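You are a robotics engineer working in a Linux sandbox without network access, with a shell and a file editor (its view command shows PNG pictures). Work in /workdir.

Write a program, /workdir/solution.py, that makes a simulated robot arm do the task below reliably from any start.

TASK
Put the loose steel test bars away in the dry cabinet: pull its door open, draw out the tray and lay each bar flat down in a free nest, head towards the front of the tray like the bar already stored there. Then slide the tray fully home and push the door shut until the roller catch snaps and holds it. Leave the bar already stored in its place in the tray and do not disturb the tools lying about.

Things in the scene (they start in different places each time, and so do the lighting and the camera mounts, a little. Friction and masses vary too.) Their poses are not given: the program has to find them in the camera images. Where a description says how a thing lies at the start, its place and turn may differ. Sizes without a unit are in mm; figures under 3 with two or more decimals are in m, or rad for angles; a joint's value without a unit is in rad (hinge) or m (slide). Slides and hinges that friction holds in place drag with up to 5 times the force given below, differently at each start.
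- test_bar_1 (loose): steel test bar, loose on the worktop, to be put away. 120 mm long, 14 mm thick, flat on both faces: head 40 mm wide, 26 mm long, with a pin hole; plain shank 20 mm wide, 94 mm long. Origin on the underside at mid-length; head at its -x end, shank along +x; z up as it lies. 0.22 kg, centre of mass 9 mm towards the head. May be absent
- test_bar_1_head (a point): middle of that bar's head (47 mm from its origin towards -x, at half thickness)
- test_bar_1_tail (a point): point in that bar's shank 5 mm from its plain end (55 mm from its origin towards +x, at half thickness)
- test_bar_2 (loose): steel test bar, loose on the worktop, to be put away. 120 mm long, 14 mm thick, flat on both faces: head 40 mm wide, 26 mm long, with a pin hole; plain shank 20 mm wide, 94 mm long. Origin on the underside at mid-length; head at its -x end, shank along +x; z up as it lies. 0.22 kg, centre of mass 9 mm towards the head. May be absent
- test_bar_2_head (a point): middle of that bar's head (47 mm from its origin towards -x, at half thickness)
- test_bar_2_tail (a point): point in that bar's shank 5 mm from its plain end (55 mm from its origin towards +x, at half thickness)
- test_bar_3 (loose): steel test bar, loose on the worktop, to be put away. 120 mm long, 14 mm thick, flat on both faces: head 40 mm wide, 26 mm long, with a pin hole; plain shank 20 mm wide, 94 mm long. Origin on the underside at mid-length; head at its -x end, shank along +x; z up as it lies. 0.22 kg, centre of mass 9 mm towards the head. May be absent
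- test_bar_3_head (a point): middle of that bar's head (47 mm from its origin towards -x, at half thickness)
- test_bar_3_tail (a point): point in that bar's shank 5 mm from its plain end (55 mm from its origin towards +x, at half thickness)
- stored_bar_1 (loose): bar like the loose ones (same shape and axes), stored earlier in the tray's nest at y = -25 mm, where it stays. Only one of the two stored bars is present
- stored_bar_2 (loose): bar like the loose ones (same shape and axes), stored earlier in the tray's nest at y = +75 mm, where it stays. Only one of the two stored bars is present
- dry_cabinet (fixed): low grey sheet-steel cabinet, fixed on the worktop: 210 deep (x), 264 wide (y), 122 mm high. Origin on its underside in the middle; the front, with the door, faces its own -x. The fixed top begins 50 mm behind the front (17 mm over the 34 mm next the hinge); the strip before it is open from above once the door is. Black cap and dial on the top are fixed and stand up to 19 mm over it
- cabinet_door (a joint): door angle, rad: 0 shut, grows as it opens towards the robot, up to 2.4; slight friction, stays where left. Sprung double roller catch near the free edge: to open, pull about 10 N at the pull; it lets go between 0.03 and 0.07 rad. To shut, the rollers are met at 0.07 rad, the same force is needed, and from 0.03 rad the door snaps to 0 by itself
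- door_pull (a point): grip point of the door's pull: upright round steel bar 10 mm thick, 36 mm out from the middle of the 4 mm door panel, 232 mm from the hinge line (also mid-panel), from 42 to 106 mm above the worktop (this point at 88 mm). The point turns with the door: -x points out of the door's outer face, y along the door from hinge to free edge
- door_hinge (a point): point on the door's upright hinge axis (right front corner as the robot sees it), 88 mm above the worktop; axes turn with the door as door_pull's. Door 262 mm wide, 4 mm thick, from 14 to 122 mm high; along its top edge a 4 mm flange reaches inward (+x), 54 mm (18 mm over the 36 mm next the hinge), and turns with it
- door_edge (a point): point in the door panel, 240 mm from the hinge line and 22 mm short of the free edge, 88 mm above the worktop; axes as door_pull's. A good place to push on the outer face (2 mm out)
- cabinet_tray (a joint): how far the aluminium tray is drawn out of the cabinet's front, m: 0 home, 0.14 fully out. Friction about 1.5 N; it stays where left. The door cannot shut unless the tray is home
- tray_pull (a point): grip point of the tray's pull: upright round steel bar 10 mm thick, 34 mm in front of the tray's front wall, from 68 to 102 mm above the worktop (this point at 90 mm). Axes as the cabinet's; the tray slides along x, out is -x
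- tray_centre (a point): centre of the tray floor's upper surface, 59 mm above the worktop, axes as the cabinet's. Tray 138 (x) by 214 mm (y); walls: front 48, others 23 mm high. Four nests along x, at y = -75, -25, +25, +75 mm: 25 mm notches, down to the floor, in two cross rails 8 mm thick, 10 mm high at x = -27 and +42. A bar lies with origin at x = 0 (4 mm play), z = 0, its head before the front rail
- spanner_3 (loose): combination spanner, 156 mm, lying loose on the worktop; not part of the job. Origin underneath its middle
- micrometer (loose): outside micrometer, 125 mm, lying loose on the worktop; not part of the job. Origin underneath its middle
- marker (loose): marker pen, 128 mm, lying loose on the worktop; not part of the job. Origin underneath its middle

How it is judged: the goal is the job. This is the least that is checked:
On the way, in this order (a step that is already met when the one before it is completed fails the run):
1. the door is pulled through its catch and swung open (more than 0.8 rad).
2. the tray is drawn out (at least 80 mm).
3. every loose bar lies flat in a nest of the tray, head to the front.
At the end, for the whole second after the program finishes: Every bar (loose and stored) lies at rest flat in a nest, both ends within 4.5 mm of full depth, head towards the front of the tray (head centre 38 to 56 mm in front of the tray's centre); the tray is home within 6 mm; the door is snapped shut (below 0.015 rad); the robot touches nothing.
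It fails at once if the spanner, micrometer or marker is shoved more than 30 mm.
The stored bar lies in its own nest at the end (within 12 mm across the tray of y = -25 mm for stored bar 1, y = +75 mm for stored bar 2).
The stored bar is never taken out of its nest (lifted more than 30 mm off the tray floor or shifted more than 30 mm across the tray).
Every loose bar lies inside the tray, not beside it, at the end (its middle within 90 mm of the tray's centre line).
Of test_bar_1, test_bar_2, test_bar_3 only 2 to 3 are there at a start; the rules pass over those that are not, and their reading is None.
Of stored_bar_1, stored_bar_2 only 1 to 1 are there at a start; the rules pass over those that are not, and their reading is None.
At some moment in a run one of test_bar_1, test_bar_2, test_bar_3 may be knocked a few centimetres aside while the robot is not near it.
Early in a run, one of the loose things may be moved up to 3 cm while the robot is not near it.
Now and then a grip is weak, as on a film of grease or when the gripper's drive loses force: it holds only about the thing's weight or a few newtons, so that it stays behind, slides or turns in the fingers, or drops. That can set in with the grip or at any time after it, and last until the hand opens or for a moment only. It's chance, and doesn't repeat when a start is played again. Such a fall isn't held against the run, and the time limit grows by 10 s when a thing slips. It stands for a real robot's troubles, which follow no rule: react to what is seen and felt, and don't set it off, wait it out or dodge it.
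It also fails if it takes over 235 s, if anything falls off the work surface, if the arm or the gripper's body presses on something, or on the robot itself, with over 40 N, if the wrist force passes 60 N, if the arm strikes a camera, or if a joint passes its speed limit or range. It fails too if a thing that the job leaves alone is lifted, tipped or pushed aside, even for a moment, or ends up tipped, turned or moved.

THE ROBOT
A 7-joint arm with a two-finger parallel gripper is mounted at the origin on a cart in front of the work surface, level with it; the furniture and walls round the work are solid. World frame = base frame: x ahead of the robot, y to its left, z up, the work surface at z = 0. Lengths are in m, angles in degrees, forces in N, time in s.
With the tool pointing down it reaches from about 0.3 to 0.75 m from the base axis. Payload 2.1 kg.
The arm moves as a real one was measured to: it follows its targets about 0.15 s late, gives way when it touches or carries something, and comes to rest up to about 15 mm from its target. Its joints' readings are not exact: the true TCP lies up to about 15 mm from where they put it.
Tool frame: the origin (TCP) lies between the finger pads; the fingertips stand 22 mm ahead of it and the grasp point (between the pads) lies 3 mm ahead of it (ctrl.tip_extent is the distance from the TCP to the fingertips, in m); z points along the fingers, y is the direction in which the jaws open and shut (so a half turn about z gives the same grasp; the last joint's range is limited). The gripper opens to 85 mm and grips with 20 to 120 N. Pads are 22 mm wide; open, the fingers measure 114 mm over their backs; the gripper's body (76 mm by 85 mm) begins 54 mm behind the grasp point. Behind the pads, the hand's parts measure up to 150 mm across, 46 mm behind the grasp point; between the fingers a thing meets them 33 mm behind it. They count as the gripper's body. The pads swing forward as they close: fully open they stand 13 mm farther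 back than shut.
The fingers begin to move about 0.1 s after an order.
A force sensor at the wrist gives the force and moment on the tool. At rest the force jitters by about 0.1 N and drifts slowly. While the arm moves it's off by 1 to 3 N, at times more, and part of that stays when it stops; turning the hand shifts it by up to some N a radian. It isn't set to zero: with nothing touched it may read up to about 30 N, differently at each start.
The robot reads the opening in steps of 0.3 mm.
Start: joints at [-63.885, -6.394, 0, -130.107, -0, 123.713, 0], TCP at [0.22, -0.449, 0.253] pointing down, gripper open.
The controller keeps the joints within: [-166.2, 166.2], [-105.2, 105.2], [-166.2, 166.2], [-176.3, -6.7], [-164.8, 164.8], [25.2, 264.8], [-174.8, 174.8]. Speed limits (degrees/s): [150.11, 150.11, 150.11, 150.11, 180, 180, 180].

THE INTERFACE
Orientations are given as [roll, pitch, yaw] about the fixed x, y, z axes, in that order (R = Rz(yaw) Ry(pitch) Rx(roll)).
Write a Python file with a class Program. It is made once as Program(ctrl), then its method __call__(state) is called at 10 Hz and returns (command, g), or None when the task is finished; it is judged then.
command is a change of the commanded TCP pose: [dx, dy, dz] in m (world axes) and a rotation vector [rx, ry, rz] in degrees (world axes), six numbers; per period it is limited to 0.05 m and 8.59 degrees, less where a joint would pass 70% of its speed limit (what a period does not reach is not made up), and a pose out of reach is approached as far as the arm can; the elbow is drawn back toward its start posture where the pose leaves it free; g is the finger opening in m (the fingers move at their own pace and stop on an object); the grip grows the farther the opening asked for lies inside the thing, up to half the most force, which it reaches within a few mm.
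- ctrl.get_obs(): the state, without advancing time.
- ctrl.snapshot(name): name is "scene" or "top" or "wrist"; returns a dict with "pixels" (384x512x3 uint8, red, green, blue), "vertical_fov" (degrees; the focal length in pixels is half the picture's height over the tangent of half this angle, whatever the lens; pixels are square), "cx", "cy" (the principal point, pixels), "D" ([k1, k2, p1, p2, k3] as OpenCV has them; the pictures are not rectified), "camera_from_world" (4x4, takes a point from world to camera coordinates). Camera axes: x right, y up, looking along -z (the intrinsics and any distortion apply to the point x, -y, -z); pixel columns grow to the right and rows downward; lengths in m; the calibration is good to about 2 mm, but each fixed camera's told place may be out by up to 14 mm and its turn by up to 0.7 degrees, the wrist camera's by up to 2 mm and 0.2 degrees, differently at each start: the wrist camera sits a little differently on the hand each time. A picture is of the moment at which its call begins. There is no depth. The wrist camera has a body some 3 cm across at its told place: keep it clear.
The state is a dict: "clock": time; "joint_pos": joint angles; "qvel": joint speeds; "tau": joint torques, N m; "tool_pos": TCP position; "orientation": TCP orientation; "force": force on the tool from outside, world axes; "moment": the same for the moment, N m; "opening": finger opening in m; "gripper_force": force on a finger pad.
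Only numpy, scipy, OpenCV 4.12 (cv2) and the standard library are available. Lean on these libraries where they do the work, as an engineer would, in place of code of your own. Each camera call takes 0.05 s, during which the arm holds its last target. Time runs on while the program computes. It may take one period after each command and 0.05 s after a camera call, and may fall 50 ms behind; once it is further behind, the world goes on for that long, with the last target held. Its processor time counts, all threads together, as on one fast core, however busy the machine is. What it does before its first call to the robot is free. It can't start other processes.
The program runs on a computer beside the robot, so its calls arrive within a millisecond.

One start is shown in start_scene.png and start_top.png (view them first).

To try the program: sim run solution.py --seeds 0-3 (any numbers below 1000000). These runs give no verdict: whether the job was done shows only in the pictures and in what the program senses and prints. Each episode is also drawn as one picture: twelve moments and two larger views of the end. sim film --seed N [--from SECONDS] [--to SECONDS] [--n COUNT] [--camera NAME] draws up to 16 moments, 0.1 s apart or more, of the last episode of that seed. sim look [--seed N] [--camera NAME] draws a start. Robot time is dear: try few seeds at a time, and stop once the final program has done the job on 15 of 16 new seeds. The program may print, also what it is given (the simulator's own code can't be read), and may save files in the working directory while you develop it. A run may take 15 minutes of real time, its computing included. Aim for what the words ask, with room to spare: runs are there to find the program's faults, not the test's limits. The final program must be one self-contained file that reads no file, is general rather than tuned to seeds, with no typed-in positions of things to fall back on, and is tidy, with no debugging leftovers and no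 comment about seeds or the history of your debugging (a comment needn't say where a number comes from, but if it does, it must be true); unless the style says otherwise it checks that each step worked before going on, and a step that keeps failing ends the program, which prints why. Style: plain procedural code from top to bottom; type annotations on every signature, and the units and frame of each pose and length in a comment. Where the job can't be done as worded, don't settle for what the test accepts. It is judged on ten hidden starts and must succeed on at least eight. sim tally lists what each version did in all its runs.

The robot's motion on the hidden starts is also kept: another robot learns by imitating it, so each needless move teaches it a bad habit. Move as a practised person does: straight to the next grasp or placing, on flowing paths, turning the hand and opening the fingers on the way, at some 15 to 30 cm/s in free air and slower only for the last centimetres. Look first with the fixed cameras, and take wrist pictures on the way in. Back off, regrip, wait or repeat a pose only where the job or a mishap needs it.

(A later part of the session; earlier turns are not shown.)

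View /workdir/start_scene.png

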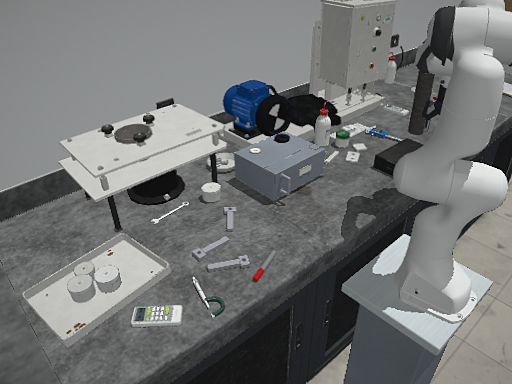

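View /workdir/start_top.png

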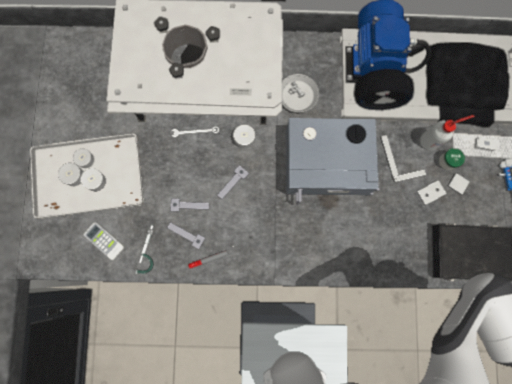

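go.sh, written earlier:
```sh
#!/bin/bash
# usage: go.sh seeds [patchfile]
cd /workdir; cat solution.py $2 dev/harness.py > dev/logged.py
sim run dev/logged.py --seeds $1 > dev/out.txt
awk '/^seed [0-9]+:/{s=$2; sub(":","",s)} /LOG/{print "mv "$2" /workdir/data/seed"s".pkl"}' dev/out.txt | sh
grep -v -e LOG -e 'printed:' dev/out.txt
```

```bash
cd /workdir/dev; ./go.sh 0; python3 show.py 0 lfa
```

View /workdir/m.png

```text
seed 0: ran (25.37 s, 0.62 s of it while the program computed)
  peaks (forces smoothed over 0.04 s; joint_speed as a share of its limit): {'wrist_N': 14.79, 'joint_speed': 0.56}
seed 0 drawn, picture: /workdir/pics/film_20_0.png
1 run
 0.00  222.4 -446.1  250.9  -63 |e    0.0    0.0    0.0   -0.0    0.3    0.0 |t    0.0    0.0    0.0 |F    0.0    0.0    0.0 |g 85.4 0 q7 0
 0.64  228.8 -438.6  250.9  -62 |e   -0.0    0.0   -0.0   -0.0    0.3    0.0 |t    0.0   -0.0    0.0 |F   -0.1   -0.1    0.1 |g 85.4 0 q7 -0
 0.74  239.3 -426.4  250.9  -61 |e   -0.6   -0.9   -0.1   -0.0    0.3   -0.1 |t    0.1    0.2    0.0 |F   -1.0   -0.5   -0.0 |g 73.2 0 q7 0
 0.84  253.8 -409.5  250.8  -58 |e   -0.8   -2.3   -1.0   -0.0    0.4   -0.2 |t    0.0    0.4    0.3 |F   -1.3   -1.5    0.1 |g 59.0 0 q7 0
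 0.94  270.9 -389.5  250.8  -56 |e    0.7   -2.6   -2.5   -0.1    0.6   -0.1 |t   -0.4    0.8    0.9 |F   -1.6   -2.0   -0.9 |g 44.1 0 q7 0
 1.04  288.2 -369.3  250.7  -53 |e    3.4   -1.6   -3.0   -0.2    0.8    0.3 |t   -1.0    1.4    1.7 |F   -0.5   -0.2    0.3 |g 38.0 0 q7 -0
 1.14  305.4 -349.2  250.7  -50 |e    5.9    0.2   -2.3   -0.2    0.7    0.5 |t   -1.9    2.1    2.2 |F   -0.2    0.2    0.0 |g 38.0 0 q7 0
 1.24  322.6 -329.1  250.6  -47 |e    7.0    2.3   -0.9   -0.1    0.5    0.6 |t   -2.7    2.6    2.5 |F   -1.1    0.7   -0.3 |g 38.0 0 q7 -0
 1.34  339.9 -309.0  250.6  -44 |e    6.2    4.5    0.6   -0.1    0.2    0.6 |t   -3.1    2.9    2.3 |F   -1.1    0.6   -1.5 |g 38.0 0 q7 0
 1.44  357.1 -288.9  250.5  -41 |e    4.3    6.1    1.7   -0.2   -0.0    0.6 |t   -3.0    2.7    1.9 |F   -0.6   -1.2   -0.2 |g 38.0 0 q7 0
 1.54  374.3 -268.8  250.5  -38 |e    2.4    7.2    2.1   -0.2   -0.2    0.6 |t   -2.5    2.1    1.3 |F   -1.4    1.0   -0.1 |g 38.0 0 q7 -0
 1.64  391.6 -248.7  250.4  -36 |e    1.1    8.1    2.2   -0.2   -0.2    0.7 |t   -1.7    1.4    0.8 |F   -0.6    0.2    1.7 |g 38.0 0 q7 0
 1.74  408.8 -228.5  250.4  -33 |e    0.1    8.4    1.9   -0.2   -0.3    0.8 |t   -0.8    0.4    0.3 |F   -0.6    0.2    0.1 |g 38.0 0 q7 0
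 1.84  426.0 -208.4  250.4  -30 |e   -1.6    8.5    1.5   -0.2   -0.3    0.7 |t    0.5   -0.7   -0.1 |F   -1.1   -0.0   -0.5 |g 38.0 0 q7 0
 1.94  443.3 -188.3  250.3  -27 |e   -2.0    7.7    1.7   -0.3   -0.4    0.5 |t    1.7   -1.8   -0.5 |F   -0.1   -0.2   -0.5 |g 38.0 0 q7 1
 2.04  460.5 -168.2  250.3  -24 |e   -0.9    6.2    1.9   -0.3   -0.4    0.4 |t    2.5   -2.6   -1.0 |F   -0.4    0.1   -0.3 |g 38.0 0 q7 1
 2.14  477.8 -148.1  250.2  -21 |e    0.8    5.1    1.5   -0.1   -0.4    0.3 |t    3.0   -3.1   -1.3 |F   -2.4    0.6    0.2 |g 38.0 0 q7 1
 2.24  495.0 -128.0  250.2  -19 |e    2.3    4.5    0.6    0.3   -0.4    0.2 |t    3.2   -3.3   -1.5 |F   -1.1   -1.1    0.1 |g 38.0 0 q7 2
 2.34  509.2 -112.9  249.3  -15 |e    3.6    4.7   -0.1    0.7   -0.4    0.1 |t    3.2   -3.4   -1.5 |F   -1.1    0.5   -0.2 |g 38.0 0 q7 2
 2.49  523.4  -95.6  247.6  -12 |e    2.8    2.0   -1.0    0.7   -0.5   -0.4 |t    3.0   -3.4   -1.2 |F   -1.7    1.1   -0.5 |g 38.0 0 q7 3
 2.59  533.9  -77.9  242.9  -10 |e    6.5    4.3   -1.8    0.5   -0.6   -0.0 |t    2.5   -3.2   -0.9 |F   -2.8   -1.1   -0.1 |g 38.0 0 q7 3
 2.69  540.7  -61.3  236.9   -8 |e    4.6    0.6   -1.4    0.2   -0.7   -1.1 |t    1.9   -2.7   -0.6 |F   -2.4   -1.5   -0.1 |g 38.0 0 q7 3
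 2.84  543.1  -44.7  226.6   -8 |e    3.7    0.3   -0.7    0.1   -0.6   -0.8 |t    1.2   -2.4   -0.5 |F   -1.2    0.5    0.2 |g 38.0 0 q7 3
 2.94  541.8  -28.6  213.2   -8 |e    5.1    3.8   -2.9    0.1   -0.2    0.1 |t    0.3   -2.3   -0.3 |F   -0.6   -0.5    0.4 |g 38.0 0 q7 3
 3.04  540.8  -12.2  201.0   -8 |e    1.4    0.8   -3.0    0.1    0.5    0.1 |t    0.0   -2.0    0.2 |F   -2.0   -1.4    1.4 |g 38.0 0 q7 3
 3.19  539.7    1.8  187.6   -8 |e    1.3    0.9   -1.3    0.1    1.1    0.4 |t   -0.3   -2.0    0.3 |F   -1.8   -0.3   -0.1 |g 38.0 0 q7 6
 3.29  538.7   12.0  173.6   -8 |e    0.6    4.4   -4.8    0.0    1.1    0.5 |t   -0.5   -2.0    0.7 |F   -1.5   -1.2   -0.0 |g 38.0 0 q7 7
 3.39  540.1   20.3  158.7   -8 |e   -0.1    1.7   -3.0   -0.1    0.9    0.5 |t   -0.6   -1.9    0.9 |F   -2.4   -1.2    0.8 |g 38.0 0 q7 9
 3.54  540.7   23.6  145.2   -8 |e   -1.8    2.2   -1.4   -0.2    0.6    0.5 |t   -0.1   -2.1    0.9 |F   -1.8    0.2   -1.9 |g 38.0 0 q7 11
 3.64  541.0   24.0  133.4   -8 |e   -2.2    3.5   -3.8   -0.3    0.3    0.3 |t    0.5   -2.6    0.9 |F   -2.6   -0.4   -0.6 |g 38.0 0 q7 12
 3.74  541.2   24.1  123.3   -8 |e   -2.5    0.4   -0.8   -0.3   -0.0    0.2 |t    1.1   -2.6    1.0 |F   -2.2   -0.5    0.2 |g 38.0 0 q7 13
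 3.84  541.2   24.2  116.1   -8 |e   -2.3   -1.0   -1.1   -0.2   -0.1    0.0 |t    1.7   -2.4    1.1 |F   -1.6   -0.0    0.2 |g 38.0 0 q7 14
 3.94  541.3   24.2  111.3   -8 |e   -1.3   -2.2   -2.3   -0.0   -0.1   -0.1 |t    2.0   -1.8    1.2 |F   -2.1   -0.1   -1.1 |g 38.0 0 q7 14
 4.04  541.3   24.2  108.4   -8 |e   -0.2   -2.8   -3.2    0.1   -0.1   -0.2 |t    2.1   -1.1    1.6 |F   -1.9   -0.8   -0.1 |g 38.0 0 q7 14
 4.14  541.3   24.2  107.3   -8 |e    0.3   -2.1   -3.4    0.3   -0.1   -0.1 |t    2.0   -0.6    2.0 |F   -1.8   -1.4   -0.8 |g 38.0 0 q7 14
 4.24  541.3   24.2  107.3   -8 |e    0.4   -0.9   -2.6    0.3   -0.1   -0.0 |t    2.0   -0.6    2.0 |F   -1.6   -0.8   -0.0 |g 38.0 0 q7 14
 4.34  541.3   24.2  107.3   -8 |e    0.2    0.0   -1.1    0.1   -0.1    0.1 |t    2.0   -0.6    2.0 |F   -2.0   -0.6   -0.5 |g 38.0 0 q7 14
 4.44  541.3   24.2  107.3   -8 |e    0.4    0.4   -0.4    0.0   -0.1    0.2 |t    2.0   -0.6    2.0 |F   -1.8   -0.5   -0.3 |g 24.7 0 q7 14
 4.54  541.3   24.2  107.3   -8 |e    0.7    1.7   -0.3    0.1   -0.1    0.1 |t    2.0   -0.6    2.0 |F    1.3    6.0   -5.0 |g 9.8 6 q7 14
 4.64  540.3   24.1  107.3   -8 |e    0.9    2.0   -0.2   -0.1   -0.2    0.3 |t    2.0   -0.6    2.0 |F   -4.5    1.1    3.3 |g 8.5 66 q7 15
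 4.74  537.8   24.0  107.3   -7 |e    0.9    2.0   -0.2   -0.2   -0.2    0.4 |t    2.0   -0.6    2.0 |F   -4.8    1.7    3.1 |g 8.5 66 q7 15
 4.84  533.7   24.0  107.3   -6 |e    1.3    2.0   -0.2   -0.3   -0.2    0.3 |t    2.0   -0.6    2.0 |F   -4.5    2.0    2.2 |g 8.5 66 q7 15
 4.94  527.8   24.1  107.3   -4 |e    2.7    2.1   -0.2   -0.4   -0.2   -0.0 |t    2.0   -0.6    2.0 |F   -0.3    2.0   -0.3 |g 8.5 65 q7 15
 5.04  518.2   23.8  107.3   -2 |e    5.7    2.2   -0.2   -0.4   -0.4   -0.6 |t    2.0   -0.6    2.0 |F    2.1    1.5   -0.9 |g 8.5 65 q7 14
 5.14  505.2   22.3  107.3    1 |e   10.3    2.3   -0.3   -0.2   -0.8   -1.1 |t    2.0   -0.6    2.0 |F    6.4    1.3   -2.9 |g 8.5 65 q7 13
 5.24  488.9   19.2  107.3    5 |e   17.2    2.5   -0.4    0.1   -1.6   -1.7 |t    2.0   -0.6    2.0 |F   12.2    1.3   -2.6 |g 8.5 67 q7 12
 5.34  469.5   13.8  107.3   10 |e   21.5    3.3   -0.4    0.3   -1.7   -2.3 |t    2.0   -0.6    2.0 |F    2.2    2.4    6.9 |g 8.5 69 q7 9
 5.44  448.9    6.2  107.3   16 |e   14.7    4.3   -0.5    0.1   -0.7   -2.3 |t    2.0   -0.6    2.0 |F   -1.5    2.9    5.1 |g 8.5 67 q7 5
 5.54  429.2   -3.2  107.3   21 |e    8.6    4.7   -0.5   -0.1   -0.0   -1.9 |t    2.0   -0.6    2.0 |F   -0.9    4.2    2.6 |g 8.5 66 q7 -1
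 5.64  410.4  -14.4  107.3   26 |e    7.2    5.7   -0.6   -0.0    0.1   -1.7 |t    2.0   -0.6    2.0 |F   -2.7    5.3    2.7 |g 8.5 66 q7 -7
 5.74  392.7  -27.2  107.3   32 |e    6.4    6.6   -0.7    0.0    0.3   -1.8 |t    2.0   -0.6    2.0 |F   -2.2    6.2    4.2 |g 8.5 66 q7 -15
 5.84  376.3  -41.5  107.3   37 |e    4.7    6.9   -0.8    0.1    0.4   -1.7 |t    2.0   -0.6    2.0 |F   -3.5    7.3    2.8 |g 8.5 66 q7 -22
 5.94  361.3  -57.3  107.3   43 |e    2.7    6.5   -0.8    0.2    0.6   -1.6 |t    2.0   -0.6    2.0 |F   -4.1    8.9    4.1 |g 8.5 67 q7 -30
 6.04  347.8  -74.3  107.3   48 |e    0.7    5.6   -0.9    0.3    0.7   -1.5 |t    2.0   -0.6    2.0 |F   -4.8    7.5    2.8 |g 8.5 67 q7 -37
 6.14  335.9  -92.6  107.3   54 |e   -0.4    5.0   -0.9    0.5    0.5   -1.5 |t    2.0   -0.6    2.0 |F   -6.5    7.0    1.9 |g 8.5 67 q7 -45
 6.24  325.9 -111.9  107.3   59 |e   -1.3    4.1   -1.0    0.7    0.3   -1.6 |t    2.0   -0.6    2.0 |F   -7.0    5.6    1.4 |g 8.5 68 q7 -54
 6.34  317.8 -132.2  107.3   64 |e   -2.4    2.6   -1.1    0.7    0.3   -1.5 |t    2.0   -0.6    2.0 |F   -6.0    3.9   -0.6 |g 8.5 68 q7 -61
 6.44  311.6 -153.1  107.3   70 |e   -3.2    1.1   -1.1    0.6    0.3   -1.4 |t    2.0   -0.6    2.0 |F   -4.2    2.9   -4.8 |g 8.5 67 q7 -69
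 6.54  307.5 -174.5  107.3   75 |e   -3.4    0.2   -1.1    0.6    0.2   -1.4 |t    2.0   -0.6    2.0 |F   -3.7    0.7   -5.7 |g 8.5 67 q7 -77
 6.64  305.4 -196.2  107.3   81 |e   -3.3    0.5   -1.1    0.5    0.0   -1.5 |t    2.0   -0.6    2.0 |F    2.2   -0.6  -12.5 |g 8.5 65 q7 -85
 6.74  305.4 -218.0  107.3   86 |e   -3.0    1.9   -1.2    0.2   -0.1   -1.6 |t    2.0   -0.6    2.0 |F    0.5   -0.3   -9.1 |g 8.5 64 q7 -93
 6.84  307.4 -239.7  107.3   91 |e   -3.0    2.9   -1.1    0.1   -0.2   -1.9 |t    2.0   -0.6    2.0 |F   -0.7   -0.6   -7.1 |g 8.5 64 q7 -101
 6.94  311.4 -261.0  107.3   97 |e   -3.4    3.1   -1.1   -0.0   -0.2   -2.0 |t    2.0   -0.6    2.0 |F   -1.3   -0.1   -7.9 |g 8.5 64 q7 -109
 7.04  317.4 -282.0  107.3  102 |e   -3.9    2.5   -1.0   -0.0    0.1   -1.9 |t    2.0   -0.6    2.0 |F   -0.6   -1.3   -8.2 |g 8.5 64 q7 -117
 7.14  325.2 -302.1  107.3  108 |e   -4.2    2.1   -0.9   -0.0    0.4   -1.9 |t    2.0   -0.6    2.0 |F   -3.5   -0.3   -4.5 |g 8.5 64 q7 -126
 7.24  332.6 -318.8  107.3  112 |e   -4.7    2.1   -0.8   -0.1    0.5   -2.0 |t    2.0   -0.6    2.0 |F   -2.9   -0.8   -7.0 |g 8.5 64 q7 -134
 7.34  338.1 -330.7  107.3  115 |e   -5.2    2.3   -0.7   -0.0    0.5   -2.1 |t    2.0   -0.6    2.0 |F   -1.8   -2.6   -5.4 |g 8.5 64 q7 -143
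 7.44  341.4 -338.1  107.3  118 |e   -5.2    1.7   -0.5    0.2    0.6   -2.2 |t    2.0   -0.6    2.0 |F   -2.8   -0.4   -4.9 |g 8.5 65 q7 -150
 7.54  342.1 -341.2  107.3  118 |e   -3.9    0.4   -0.4    0.4    0.6   -2.0 |t    2.0   -0.6    2.0 |F   -1.6   -1.5   -2.1 |g 8.5 65 q7 -156
 7.64  342.1 -341.2  107.3  118 |e   -2.1   -0.6   -0.3    0.5    0.6   -1.6 |t    2.0   -0.6    2.0 |F   -1.7   -2.6   -0.1 |g 8.5 65 q7 -161
 7.74  342.1 -341.2  107.3  118 |e   -0.3   -1.3   -0.3    0.6    0.6   -1.2 |t    2.0   -0.6    2.0 |F   -1.3   -1.9    1.5 |g 8.5 65 q7 -163
 7.84  342.5 -342.3  107.0  117 |e    0.4   -1.1   -0.3    0.6    0.7   -1.0 |t    2.0   -0.6    2.0 |F   -2.1   -2.4    3.1 |g 8.5 65 q7 -164
 7.94  342.5 -342.3  107.0  117 |e    0.4   -1.1   -0.3    0.5    0.7   -1.0 |t    2.0   -0.6    2.0 |F   -2.4   -2.3    4.2 |g 8.5 66 q7 -164
 8.04  342.5 -342.3  107.0  117 |e    0.1   -0.9   -0.4    0.5    0.6   -0.6 |t    2.0   -0.6    2.0 |F   -0.8   -3.8   -0.2 |g 21.7 0 q7 -164
 8.14  342.5 -342.3  109.7  117 |e   -0.4   -0.8   -0.2    0.4    0.6   -0.1 |t    2.1   -0.4    2.1 |F   -0.9   -4.1    0.1 |g 36.6 0 q7 -164
 8.24  342.5 -342.3  116.9  117 |e   -0.5   -0.8   -0.4    0.3    0.6   -0.2 |t    2.2   -0.2    2.2 |F   -0.9   -3.9   -0.0 |g 38.0 0 q7 -164
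 8.34  342.5 -342.3  128.7  117 |e    0.3   -1.1   -1.0    0.2    0.6   -0.2 |t    2.1    0.1    2.4 |F   -1.2   -4.1    0.1 |g 38.0 0 q7 -164
 8.44  343.4 -341.3  143.7  117 |e    1.9   -1.8   -2.4    0.1    0.6   -0.2 |t    1.7    0.5    2.7 |F   -1.4   -4.2   -1.1 |g 38.0 0 q7 -164
 8.54  347.6 -336.7  157.8  115 |e    3.9   -2.4   -3.1   -0.1    0.3   -0.1 |t    0.7    1.1    2.8 |F   -0.8   -4.0   -1.5 |g 38.0 0 q7 -164
 8.64  355.2 -328.5  167.6  111 |e    5.4   -2.9   -2.4   -0.3    0.1   -0.0 |t   -0.7    1.8    3.0 |F   -1.0   -6.0   -1.1 |g 38.0 0 q7 -163
 8.74  366.1 -316.6  173.2  105 |e    5.6   -2.2   -0.2   -0.5   -0.1    0.1 |t   -2.1    2.4    3.2 |F   -0.2   -5.0    0.4 |g 38.0 0 q7 -161
 8.84  380.1 -301.4  175.0   98 |e    4.5    0.5    2.6   -0.7   -0.3    0.4 |t   -2.8    2.7    3.2 |F   -2.2   -4.6   -0.4 |g 38.0 0 q7 -157
 8.94  394.6 -285.6  176.1   90 |e    3.6    3.7    5.3   -0.7   -0.4    0.9 |t   -2.7    2.8    2.4 |F   -3.0   -5.3    0.4 |g 38.0 0 q7 -151
 9.04  409.1 -269.9  177.2   82 |e    3.1    5.7    6.1   -0.6   -0.2    1.5 |t   -2.4    2.6    1.1 |F   -2.3   -4.9    1.8 |g 38.0 0 q7 -143
 9.14  423.6 -254.1  178.3   75 |e    2.1    7.4    4.6   -0.4   -0.1    2.1 |t   -1.9    2.0    0.0 |F   -0.7   -4.3    0.8 |g 38.0 0 q7 -133
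 9.24  438.1 -238.3  179.4   67 |e    0.5    9.8    2.2   -0.1   -0.1    2.4 |t   -0.8    0.8   -0.4 |F   -1.8   -3.1   -1.0 |g 38.0 0 q7 -123
 9.34  452.6 -222.6  180.5   60 |e    0.4    9.7    0.5   -0.1    0.0    2.5 |t    0.3   -0.4   -0.4 |F   -1.6   -3.0   -0.5 |g 38.0 0 q7 -113
 9.44  467.1 -206.8  181.6   52 |e    1.9    7.4   -0.3   -0.3    0.2    2.5 |t    0.9   -1.1   -0.3 |F   -2.4   -2.8    1.4 |g 38.0 0 q7 -103
 9.54  481.6 -191.0  182.7   44 |e    3.4    5.3   -0.8   -0.4    0.2    2.5 |t    1.0   -1.3   -0.0 |F   -1.9   -3.2   -1.7 |g 38.0 0 q7 -93
 9.64  496.1 -175.3  183.8   37 |e    4.3    4.1   -0.9   -0.3    0.1    2.5 |t    0.8   -1.4    0.3 |F   -0.4   -4.6    0.6 |g 38.0 0 q7 -84
 9.74  510.6 -159.5  184.9   29 |e    4.7    3.6   -0.6   -0.2    0.1    2.5 |t    0.6   -1.3    0.5 |F   -2.4   -2.9   -0.3 |g 38.0 0 q7 -74
 9.84  525.1 -143.7  186.0   22 |e    4.6    3.7   -0.1   -0.2    0.0    2.5 |t    0.3   -1.2    0.6 |F   -2.7   -2.0    0.6 |g 38.0 0 q7 -64
 9.94  539.6 -128.0  187.1   14 |e    4.2    3.9    0.4   -0.1   -0.1    2.5 |t    0.2   -1.2    0.5 |F   -3.1   -1.1   -1.2 |g 38.0 0 q7 -54
10.04  553.9 -112.3  188.0    7 |e    3.7    4.2    0.9   -0.0   -0.2    2.5 |t    0.1   -1.3    0.4 |F   -2.5   -0.7   -0.7 |g 38.0 0 q7 -45
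10.14  565.8  -99.4  186.1    0 |e    3.2    4.6    1.2    0.1   -0.2    2.5 |t    0.2   -1.5    0.2 |F   -2.2   -0.6   -1.6 |g 38.0 0 q7 -35
10.24  574.3  -90.2  180.3   -4 |e    2.7    4.8    1.3    0.2   -0.3    2.5 |t    0.4   -1.8   -0.1 |F   -4.3    0.4    0.8 |g 38.0 0 q7 -25
10.34  575.9  -85.0  171.1   -7 |e    2.8    4.9    1.2    0.3   -0.4    2.5 |t    0.5   -2.1   -0.5 |F   -2.3   -1.2   -0.4 |g 38.0 0 q7 -17
10.49  576.2  -83.2  158.0   -8 |e    1.9    3.0    0.3    0.2   -0.1    2.7 |t    0.3   -2.5   -0.9 |F   -0.8   -0.5    0.4 |g 38.0 0 q7 -7
10.59  575.7  -83.3  144.1   -8 |e    1.4    2.9   -3.8    0.2    0.6    1.1 |t    0.1   -2.9   -0.6 |F   -1.7   -0.3    0.7 |g 38.0 0 q7 -4
10.69  575.5  -83.3  132.1   -8 |e   -0.4   -0.2   -3.4    0.2    1.1    0.9 |t    0.2   -2.8   -0.5 |F   -0.8   -0.9    1.6 |g 38.0 0 q7 -1
10.79  575.4  -83.3  121.9   -8 |e   -0.5   -1.5   -3.1    0.2    1.2    0.4 |t    0.3   -2.4   -0.3 |F   -3.2   -1.8    0.7 |g 38.0 0 q7 -0
10.89  575.3  -83.3  114.7   -8 |e   -0.7   -2.1   -4.5    0.2    1.1   -0.0 |t    0.5   -1.9   -0.1 |F   -1.3   -1.3   -0.3 |g 38.0 0 q7 -0
10.99  575.3  -83.3  110.0   -8 |e   -0.7   -2.1   -5.8    0.2    0.8   -0.3 |t    0.6   -1.3    0.3 |F   -2.1   -0.8   -0.8 |g 38.0 0 q7 0
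11.09  575.3  -83.3  107.1   -8 |e   -0.1   -1.3   -5.7    0.2    0.5   -0.4 |t    0.7   -1.0    0.8 |F   -1.8   -1.3   -0.7 |g 38.0 0 q7 0
11.19  575.3  -83.3  106.0   -8 |e    0.6   -0.3   -4.6    0.2    0.2   -0.3 |t    0.5   -0.9    1.5 |F   -2.4   -0.1   -0.8 |g 38.0 0 q7 1
< truncated lines 110-137 >
...  -1.2    0.0   -0.5   -1.1   -0.2 |t   -0.3   -0.1    1.2 |F   -2.2   -0.5   -0.5 |g 38.0 0 q7 1
14.32  438.3  -57.0  143.3   -8 |e    2.2   -1.6   -1.8   -0.5   -0.6   -0.2 |t   -0.9    0.3    1.4 |F   -2.4   -0.4   -0.8 |g 38.0 0 q7 1
14.42  439.2  -54.6  157.6  -10 |e    4.0   -2.2   -3.2   -0.6   -0.2   -0.2 |t   -1.9    0.9    1.5 |F   -1.6   -0.7   -1.4 |g 38.0 0 q7 1
14.52  440.9  -50.2  167.2  -14 |e    5.7   -2.6   -3.1   -0.6    0.1   -0.2 |t   -3.3    1.5    1.6 |F   -1.4    0.0   -0.3 |g 38.0 0 q7 1
14.62  443.4  -43.8  172.2  -19 |e    5.8   -2.5   -1.1   -0.4    0.2    0.2 |t   -4.8    2.1    1.7 |F   -1.8   -1.4   -0.1 |g 38.0 0 q7 1
14.72  446.6  -35.6  172.9  -27 |e    3.6   -1.8    2.0   -0.3    0.1    0.5 |t   -5.6    2.7    1.5 |F   -1.7   -1.7    0.7 |g 38.0 0 q7 4
14.82  449.9  -27.0  172.9  -35 |e    0.2   -0.4    4.5   -0.2    0.0    0.9 |t   -5.6    3.1    0.6 |F   -2.6   -0.3    1.4 |g 38.0 0 q7 9
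14.92  453.2  -18.5  172.9  -42 |e   -1.7    1.3    4.8   -0.1   -0.2    1.5 |t   -5.0    3.0   -0.5 |F   -1.8   -1.4    0.3 |g 38.0 0 q7 16
15.02  456.5   -9.9  172.9  -50 |e   -4.7    2.6    2.7   -0.2   -0.0    2.1 |t   -3.8    2.5   -1.2 |F   -2.3   -1.2   -1.2 |g 38.0 0 q7 24
15.12  459.9   -1.3  172.9  -58 |e   -6.4    2.9    0.5   -0.3    0.1    2.4 |t   -2.2    1.8   -1.3 |F   -1.5    0.5    0.1 |g 38.0 0 q7 32
15.22  463.2    7.2  172.9  -66 |e   -5.7    2.2   -0.7   -0.4    0.2    2.5 |t   -0.8    1.3   -1.1 |F   -0.7    0.1   -0.7 |g 38.0 0 q7 41
15.32  466.5   15.8  172.9  -73 |e   -3.7    1.1   -1.3   -0.4    0.1    2.5 |t    0.1    0.9   -0.8 |F   -1.4   -0.1   -0.8 |g 38.0 0 q7 49
15.42  469.8   24.3  172.9  -81 |e   -1.7    0.3   -1.5   -0.3    0.1    2.5 |t    0.6    0.8   -0.4 |F   -0.4   -0.8    1.2 |g 38.0 0 q7 58
15.52  473.2   31.8  172.9  -89 |e   -0.1    0.0   -1.5   -0.2    0.0    2.5 |t    0.6    0.8   -0.1 |F   -0.9   -0.3   -0.0 |g 38.0 0 q7 67
15.67  476.6   39.8  172.9  -97 |e    0.6   -0.5   -1.4   -0.1    0.0    3.7 |t    0.4    0.9    0.3 |F    1.6    0.4   -0.5 |g 38.0 0 q7 79
15.77  479.9   48.0  172.9 -105 |e    1.5    0.8   -1.4   -0.0    0.1    1.5 |t    0.1    0.8    0.6 |F    0.9   -0.7   -0.1 |g 38.0 0 q7 85
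15.87  483.2   56.0  172.9 -112 |e    1.1   -0.6   -0.9    0.1    0.1    2.1 |t   -0.2    1.0    0.9 |F    1.5   -0.2   -0.7 |g 38.0 0 q7 93
16.02  486.5   64.2  172.9 -120 |e    0.6    0.3   -0.3    0.2    0.3    3.6 |t   -0.3    1.0    0.9 |F    0.7   -0.6   -0.1 |g 38.0 0 q7 105
16.12  489.8   72.5  172.9 -128 |e    1.3    2.4   -0.4    0.2    0.4    1.3 |t   -0.5    0.7    1.0 |F    1.8   -1.1    0.3 |g 38.0 0 q7 112
16.22  493.3   80.5  172.9 -136 |e    0.8    1.3   -0.3    0.2    0.6    1.9 |t   -0.6    0.6    1.1 |F    1.5   -2.0   -0.4 |g 38.0 0 q7 120
16.37  496.7   88.7  172.8 -143 |e   -0.1    1.8   -0.1   -0.1    0.6    3.4 |t   -0.5    0.4    1.1 |F    1.6   -2.0   -0.2 |g 38.0 0 q7 131
16.47  499.5   95.5  168.1 -150 |e    0.3    3.6   -0.3   -0.3    0.5    1.1 |t   -0.4   -0.1    1.2 |F    0.8   -1.9    0.2 |g 38.0 0 q7 138
16.57  501.5  100.2  156.8 -155 |e   -0.0    1.9   -0.1   -0.3    0.4    1.8 |t   -0.2   -0.3    1.2 |F    1.1   -2.0    0.2 |g 38.0 0 q7 146
16.72  502.7  103.1  139.5 -157 |e   -0.9    1.4    1.1   -0.2    0.1    3.0 |t   -0.0   -0.7    0.9 |F    1.8   -0.4    0.2 |g 38.0 0 q7 157
16.82  503.1  104.1  118.2 -158 |e   -2.8    2.1   -0.3   -0.3   -0.5    1.1 |t    0.7   -1.1    0.9 |F    2.1   -1.8    1.6 |g 38.0 0 q7 162
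16.92  503.0  104.5   96.3 -158 |e   -4.3    0.1    1.5   -0.3   -0.9    1.2 |t    1.7   -1.2    0.9 |F    1.8   -2.1    0.5 |g 38.0 0 q7 167
17.07  503.0  104.7   77.4 -158 |e   -4.3   -1.5    1.8   -0.3   -1.1    0.7 |t    2.8   -0.9    0.8 |F    1.5   -3.6   -0.6 |g 38.0 0 q7 171
17.17  503.0  104.7   62.8 -158 |e   -2.9   -2.2   -5.7   -0.4   -1.0    0.0 |t    3.5   -0.3    1.0 |F    1.7   -2.1    0.9 |g 38.0 0 q7 171
17.27  503.0  104.7   50.8 -158 |e   -1.9   -2.8   -3.5   -0.3   -0.7   -0.4 |t    4.0    0.4    1.1 |F    1.6   -3.1    0.6 |g 38.0 0 q7 172
17.37  502.9  104.8   40.8 -158 |e   -1.3   -2.3   -3.9   -0.2   -0.5   -0.5 |t    4.3    1.0    1.2 |F    1.6   -2.9   -1.1 |g 38.0 0 q7 172
17.47  502.9  104.8   34.1 -158 |e   -0.9   -1.0   -4.8   -0.1   -0.3   -0.4 |t    4.6    1.2    1.5 |F    2.0   -2.6   -1.2 |g 38.0 0 q7 172
17.57  502.9  104.8   29.8 -158 |e   -0.8    0.3   -4.5   -0.1   -0.0   -0.3 |t    4.7    1.1    1.8 |F    1.3   -0.9   -1.7 |g 38.0 0 q7 172
17.67  502.9  104.8   27.2 -158 |e   -0.6    0.9   -3.5   -0.1    0.2   -0.2 |t    4.9    0.9    2.1 |F    0.9   -2.1   -0.5 |g 38.0 0 q7 172
17.77  502.9  104.8   26.2 -158 |e    0.1    1.0   -2.3   -0.1    0.3   -0.3 |t    4.9    0.7    2.5 |F    1.1   -2.4   -0.7 |g 38.0 0 q7 172
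17.87  502.9  104.8   26.2 -158 |e    0.8    0.8   -1.1   -0.1    0.2   -0.3 |t    4.9    0.7    2.5 |F    1.6   -2.3   -0.4 |g 38.0 0 q7 172
17.97  502.9  104.8   26.2 -158 |e    1.3    0.6    0.2   -0.1    0.2   -0.3 |t    4.9    0.7    2.5 |F    1.7   -2.5   -0.1 |g 38.0 0 q7 172
18.07  502.9  104.8   26.2 -158 |e    1.4    0.7    0.8   -0.1    0.2   -0.3 |t    4.9    0.7    2.5 |F    1.7   -2.1   -0.0 |g 24.7 0 q7 172
18.17  502.9  104.8   28.8 -158 |e    2.1    1.0    1.6   -0.0    0.3   -0.3 |t    4.4    0.4    2.1 |F    2.2   -2.3   -2.0 |g 18.3 62 q7 172
18.27  502.9  104.8   35.6 -158 |e    1.9    0.7    1.2   -0.0    0.3   -0.3 |t    3.9    0.2    1.8 |F    1.4   -2.4   -1.0 |g 18.3 62 q7 172
18.37  502.9  104.8   46.8 -158 |e    1.9    0.7    0.2   -0.0    0.3   -0.3 |t    3.4    0.1    1.7 |F    1.6   -2.7   -1.5 |g 18.3 62 q7 172
18.47  502.9  104.8   63.9 -158 |e    2.4    0.8   -3.1    0.0    0.4   -0.3 |t    2.8   -0.1    2.1 |F    1.4   -2.6   -3.2 |g 18.3 62 q7 172
18.57  502.9  104.8   85.7 -158 |e    3.8    0.9   -6.3    0.1    0.5   -0.3 |t    1.8   -0.4    2.5 |F    1.0   -2.1   -3.1 |g 18.3 62 q7 172
18.72  502.9  104.8  109.6 -158 |e    5.8    0.1   -7.9    0.3    0.5   -0.3 |t    0.4   -0.4    2.8 |F    1.8   -2.3   -2.2 |g 18.3 62 q7 172
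18.82  503.0  104.3  134.1 -158 |e    6.1   -0.7   -1.0    0.5    0.4   -0.3 |t   -1.1   -0.2    2.8 |F    1.4   -0.7   -2.8 |g 18.3 62 q7 172
18.92  503.5  101.9  153.2 -156 |e    5.4   -1.6   -2.4    0.7    0.3   -0.3 |t   -2.5    0.2    2.9 |F    2.4   -2.1   -2.9 |g 18.3 62 q7 172
19.02  504.4   97.6  165.9 -151 |e    3.8   -2.0   -1.3    0.7    0.2   -0.2 |t   -3.4    0.7    2.9 |F    1.7   -3.3   -3.2 |g 18.3 62 q7 171
19.12  505.6   91.3  172.2 -145 |e    1.5   -1.5    2.0    0.7    0.1   -0.1 |t   -3.8    1.0    2.9 |F    0.6   -3.0   -0.2 |g 18.3 62 q7 170
19.22  507.2   83.3  172.9 -138 |e   -1.6   -0.0    5.3    0.6    0.1   -0.3 |t   -3.3    0.7    2.6 |F    0.4   -1.6    0.7 |g 18.3 62 q7 166
19.32  508.8   75.1  172.9 -130 |e   -4.1    0.3    6.0    0.5   -0.0   -0.7 |t   -2.2    0.2    1.6 |F    0.9   -2.1   -0.9 |g 18.3 62 q7 161
19.42  510.4   66.9  172.9 -122 |e   -4.5   -0.8    4.0    0.3   -0.0   -1.2 |t   -1.0    0.2    0.6 |F    0.8   -1.4   -2.3 |g 18.3 62 q7 154
19.52  512.1   58.6  172.9 -114 |e   -5.0   -3.2    1.1    0.0   -0.2   -1.8 |t    0.3    0.7    0.4 |F    1.4   -2.2   -1.4 |g 18.3 62 q7 145
19.62  513.7   50.4  172.9 -107 |e   -4.3   -4.8   -1.8   -0.2   -0.4   -2.1 |t    1.5    1.3    0.8 |F    1.6   -1.3   -2.8 |g 18.3 62 q7 137
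19.72  515.3   42.2  172.9  -99 |e   -2.2   -4.6   -3.3   -0.4   -0.4   -2.1 |t    2.1    1.8    1.6 |F    0.6   -1.5   -2.3 |g 18.3 62 q7 128
19.82  516.9   34.0  172.9  -91 |e    0.1   -3.4   -3.5   -0.3   -0.3   -2.1 |t    2.2    2.1    2.5 |F    0.9   -1.4   -1.8 |g 18.3 62 q7 119
19.92  518.5   25.8  172.9  -83 |e    1.5   -2.4   -2.6   -0.2   -0.2   -2.1 |t    1.9    2.2    3.1 |F    1.1   -1.2   -2.0 |g 18.3 62 q7 111
20.02  520.2   17.6  172.9  -76 |e    1.8   -2.1   -1.5   -0.1   -0.1   -2.1 |t    1.5    2.4    3.5 |F    0.9   -0.2   -2.9 |g 18.3 62 q7 102
20.12  521.8    9.4  172.9  -68 |e    1.4   -2.3   -0.8    0.0   -0.1   -2.1 |t    1.3    2.5    3.7 |F    1.5   -0.8   -2.2 |g 18.3 62 q7 93
20.22  523.4    1.1  172.9  -60 |e    0.8   -2.4   -0.3    0.1   -0.1   -2.1 |t    1.1    2.7    3.8 |F   -0.4   -0.4   -1.8 |g 18.3 62 q7 85
20.32  525.0   -7.1  172.9  -52 |e    0.3   -2.2    0.5    0.1   -0.1   -2.0 |t    1.1    2.9    3.7 |F    0.9    0.4   -2.4 |g 18.3 62 q7 76
20.42  526.7  -15.3  172.9  -44 |e    0.3   -1.8    1.4    0.3   -0.2   -2.0 |t    1.1    3.1    3.3 |F    0.3    0.5   -2.0 |g 18.3 62 q7 67
20.52  528.3  -23.5  172.9  -37 |e    0.7   -1.4    1.6    0.3   -0.2   -2.0 |t    1.0    3.2    2.9 |F   -1.3   -0.2   -1.6 |g 18.3 62 q7 58
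20.62  530.9  -30.9  172.9  -29 |e    1.4   -1.1    1.0    0.4   -0.2   -2.0 |t    0.7    3.2    2.7 |F    0.2    0.1   -2.5 |g 18.3 62 q7 50
20.77  532.9  -38.5  172.7  -21 |e    2.1   -0.1   -0.4    0.3   -0.2   -3.3 |t    0.1    3.2    2.8 |F   -1.7   -0.5   -2.8 |g 18.3 62 q7 38
20.87  534.4  -44.7  169.7  -15 |e    2.5   -1.2   -1.0    0.2   -0.2   -1.0 |t   -0.4    3.2    3.0 |F   -0.8    0.2   -2.3 |g 18.3 62 q7 31
20.97  536.1  -49.1  163.4  -11 |e    1.8    0.7   -0.9    0.2   -0.1   -1.6 |t   -0.9    3.1    3.2 |F   -0.8   -0.6   -2.7 |g 18.3 62 q7 24
21.12  537.0  -51.6  153.8   -9 |e    0.8    0.4    0.2    0.1   -0.1   -2.8 |t   -1.1    3.0    3.2 |F   -0.6   -0.5   -1.8 |g 18.3 62 q7 14
21.22  537.2  -52.2  141.1   -8 |e   -0.9   -0.9   -0.5    0.0    0.3   -0.9 |t   -0.8    3.2    3.2 |F   -0.4   -1.1   -0.8 |g 18.3 62 q7 9
21.32  536.7  -53.4  127.9   -8 |e   -3.5    0.7    0.7   -0.0    0.8   -1.0 |t    0.0    3.1    3.3 |F   -2.4   -0.0   -1.4 |g 18.3 62 q7 6
21.47  536.4  -53.9  117.2   -8 |e   -3.1    1.4    1.9   -0.0    0.9   -0.4 |t    0.8    2.7    3.2 |F   -1.8   -1.2   -2.0 |g 18.3 62 q7 3
21.57  536.3  -54.1  108.8   -8 |e   -2.1    1.7   -2.8   -0.0    0.9    0.1 |t    1.3    2.3    3.4 |F   -1.6    0.3   -2.1 |g 18.3 62 q7 2
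21.67  536.3  -54.2  102.8   -8 |e   -1.3    2.0   -2.1   -0.1    0.7    0.3 |t    1.6    1.8    3.5 |F   -1.9    0.2   -2.4 |g 18.3 62 q7 2
21.77  536.3  -54.2   98.7   -8 |e   -0.9    1.5   -2.7   -0.1    0.5    0.3 |t    1.8    1.4    3.7 |F   -1.8    0.3   -1.7 |g 18.3 62 q7 2
21.87  536.3  -54.2   94.7   -8 |e   -0.1    0.9   -2.9   -0.1    0.3    0.2 |t    1.8    1.1    4.1 |F   -1.7   -0.5   -1.6 |g 18.3 62 q7 2
21.97  536.3  -54.2   91.3   -8 |e    0.9    0.3   -2.3   -0.1    0.1    0.2 |t    1.6    1.1    4.4 |F   -2.3   -0.2   -2.1 |g 18.3 62 q7 2
22.07  536.3  -54.2   88.8   -8 |e    2.0   -0.1   -0.2   -0.1   -0.1    0.1 |t    1.1    1.1    4.5 |F   -2.7   -0.3    3.5 |g 18.3 63 q7 2
22.17  536.3  -54.2   87.3   -8 |e    2.6   -0.3    3.5   -0.1   -0.3    0.1 |t    0.4    1.2    3.8 |F   -3.8    0.1    5.0 |g 18.3 63 q7 2
22.27  538.9  -54.5   96.7   -8 |e    2.7   -0.3    6.5   -0.1   -0.3    0.1 |t    0.4    1.2    3.8 |F   -3.5    0.1    6.3 |g 18.3 63 q7 2
22.37  538.9  -54.5   96.7   -8 |e    2.6   -0.3    8.5   -0.1   -0.3    0.1 |t    0.4    1.2    3.8 |F   -3.4    0.4    7.8 |g 18.3 63 q7 2
22.47  539.2  -54.5   97.1   -8 |e    1.8   -0.2    6.0   -0.1   -0.4    0.1 |t    0.4    1.2    3.8 |F   -2.3   -0.2   -0.8 |g 18.3 62 q7 2
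22.57  539.2  -54.5   97.1   -8 |e    0.3   -0.2    0.4   -0.1   -0.4   -0.0 |t    0.4    1.2    3.8 |F   -1.9   -0.4   -1.0 |g 18.3 62 q7 2
22.67  539.7  -54.6   98.9   -8 |e    0.4   -0.3    0.5   -0.1   -0.4   -0.0 |t    0.3    1.2    3.7 |F   -2.0   -0.4   -0.0 |g 27.8 0 q7 2
22.82  541.1  -54.7  103.6   -8 |e    0.5   -0.2    0.4   -0.1   -0.5   -0.0 |t    0.2    1.3    3.6 |F   -2.0   -0.0   -0.5 |g 28.1 0 q7 2
22.92  543.3  -54.9  111.2   -8 |e    1.1   -0.3    0.3   -0.1   -0.5   -0.0 |t   -0.1    1.4    3.6 |F   -2.4   -0.2   -0.1 |g 28.1 0 q7 2
23.02  546.4  -55.2  121.8   -8 |e    2.8   -0.5   -0.1   -0.1   -0.8   -0.0 |t   -0.7    1.5    3.6 |F   -2.8   -0.0   -0.6 |g 28.1 0 q7 2
23.12  550.2  -55.5  134.8   -8 |e    3.9   -0.8   -0.0   -0.0   -0.7   -0.0 |t   -1.6    1.7    3.8 |F   -2.5   -0.0   -0.8 |g 28.1 0 q7 2
23.22  554.0  -55.9  148.1   -8 |e    4.4   -0.9    0.9   -0.0   -0.6   -0.1 |t   -2.6    1.9    4.0 |F   -2.2   -0.5   -0.6 |g 28.1 0 q7 2
23.32  557.9  -56.2  161.4   -8 |e    4.2   -0.8    2.4   -0.0   -0.5   -0.1 |t   -3.5    2.1    4.1 |F   -2.0   -0.5   -0.8 |g 28.1 0 q7 2
23.42  561.8  -56.6  174.7   -8 |e    3.3   -0.5    4.0    0.0   -0.4   -0.0 |t   -4.0    2.2    4.0 |F   -1.9   -0.1    0.0 |g 28.1 0 q7 2
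23.52  565.6  -56.9  187.7   -8 |e    2.1   -0.1    5.4    0.0   -0.3   -0.0 |t   -4.2    2.2    3.8 |F   -2.1    0.7   -0.5 |g 28.1 0 q7 2
23.62  568.6  -57.2  198.3   -8 |e    0.8    0.1    6.1    0.1   -0.2   -0.0 |t   -4.0    2.1    3.5 |F   -1.7   -0.4   -0.2 |g 28.1 0 q7 2
23.72  570.9  -57.4  205.9   -8 |e   -0.1    0.3    6.0    0.1   -0.1    0.0 |t   -3.7    2.0    3.2 |F   -2.5   -0.4    0.8 |g 28.1 0 q7 2
23.82  572.2  -57.5  210.6   -8 |e   -0.4    0.4    5.7    0.1   -0.0    0.0 |t   -3.3    1.9    2.7 |F   -0.9   -0.7    0.2 |g 28.1 0 q7 2
23.92  572.7  -57.5  212.4   -8 |e   -0.4    0.3    5.2    0.1    0.0    0.0 |t   -3.0    1.8    2.2 |F   -1.6   -1.0    0.0 |g 28.1 0 q7 2
24.02  572.7  -57.5  212.4   -8 |e   -0.3    0.3    4.1    0.1    0.1    0.0 |t   -3.0    1.8    2.2 |F   -1.9   -0.2   -0.1 |g 28.1 0 q7 2
1 0.05 lid_shape          669.5   -89.9    -0.0     0.0     0.0    -9.3 q 0.83 s 1.00 32ms
2 2.34 door_shape         540.7  -212.8    -1.2    -0.1    -0.4    -7.7 q 0.69 s 0.80 67ms
3 2.69 door_shape         541.8  -214.3     1.9    -0.2    -0.5    -7.7 q 0.66 s 0.87 32ms
4 3.04 door_shape         543.2  -214.2     4.7    -0.2    -0.6    -7.7 q 0.61 s 0.87 19ms
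5 3.39 door_shape         546.6  -211.1     3.6    -0.2    -0.6    -7.8 q 0.55 s 0.62 31ms
6 10.34 tray_front_shape   677.8   -97.5    64.1    -0.2    -0.6    -7.8 q 0.48 s 0.64 8ms
8 15.52 bar_shape          498.8   104.2    -0.2    -0.0    -0.0   201.5 q 0.84 s 1.00 39ms
9 15.87 bar_shape          498.7   103.5     2.6    -0.0    -0.0   201.5 q 0.86 s 1.00 15ms
10 16.22 bar_shape          498.9   102.9     1.7    -0.0    -0.0   201.5 q 0.91 s 1.00 20ms
11 16.57 bar_shape          498.9   102.4     1.3    -0.0    -0.0   201.5 q 0.88 s 1.00 20ms
12 16.92 bar_shape          498.8   103.1     1.2    -0.0    -0.0   201.5 q 0.88 s 1.00 11ms
13 18.57 bar_shape            5.8     1.3   -25.7     0.0    -0.0     0.1 q 0.64 s 0.58 8ms
14 20.62 tray_shape         540.9   -76.9    62.7    -0.2    -0.6    -7.8 q 0.40 s 0.48 15ms
14 20.62 bar_shape            5.8     0.9   -26.4     0.0    -0.1     0.1 q 0.39 s 0.58 8ms
15 20.97 tray_shape         542.0   -76.9    62.7    -0.2    -0.6    -8.0 q 0.57 s 0.68 16ms
15 20.97 bar_shape            5.7     1.0   -26.3     0.0    -0.0     0.2 q 0.35 s 0.58 11ms
16 21.32 tray_shape         541.0   -78.9    62.2    -0.2    -0.6    -8.0 q 0.56 s 0.69 8ms
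16 21.32 bar_shape            5.6     1.2   -26.0     0.0    -0.0     0.2 q 0.28 s 0.58 7ms
```

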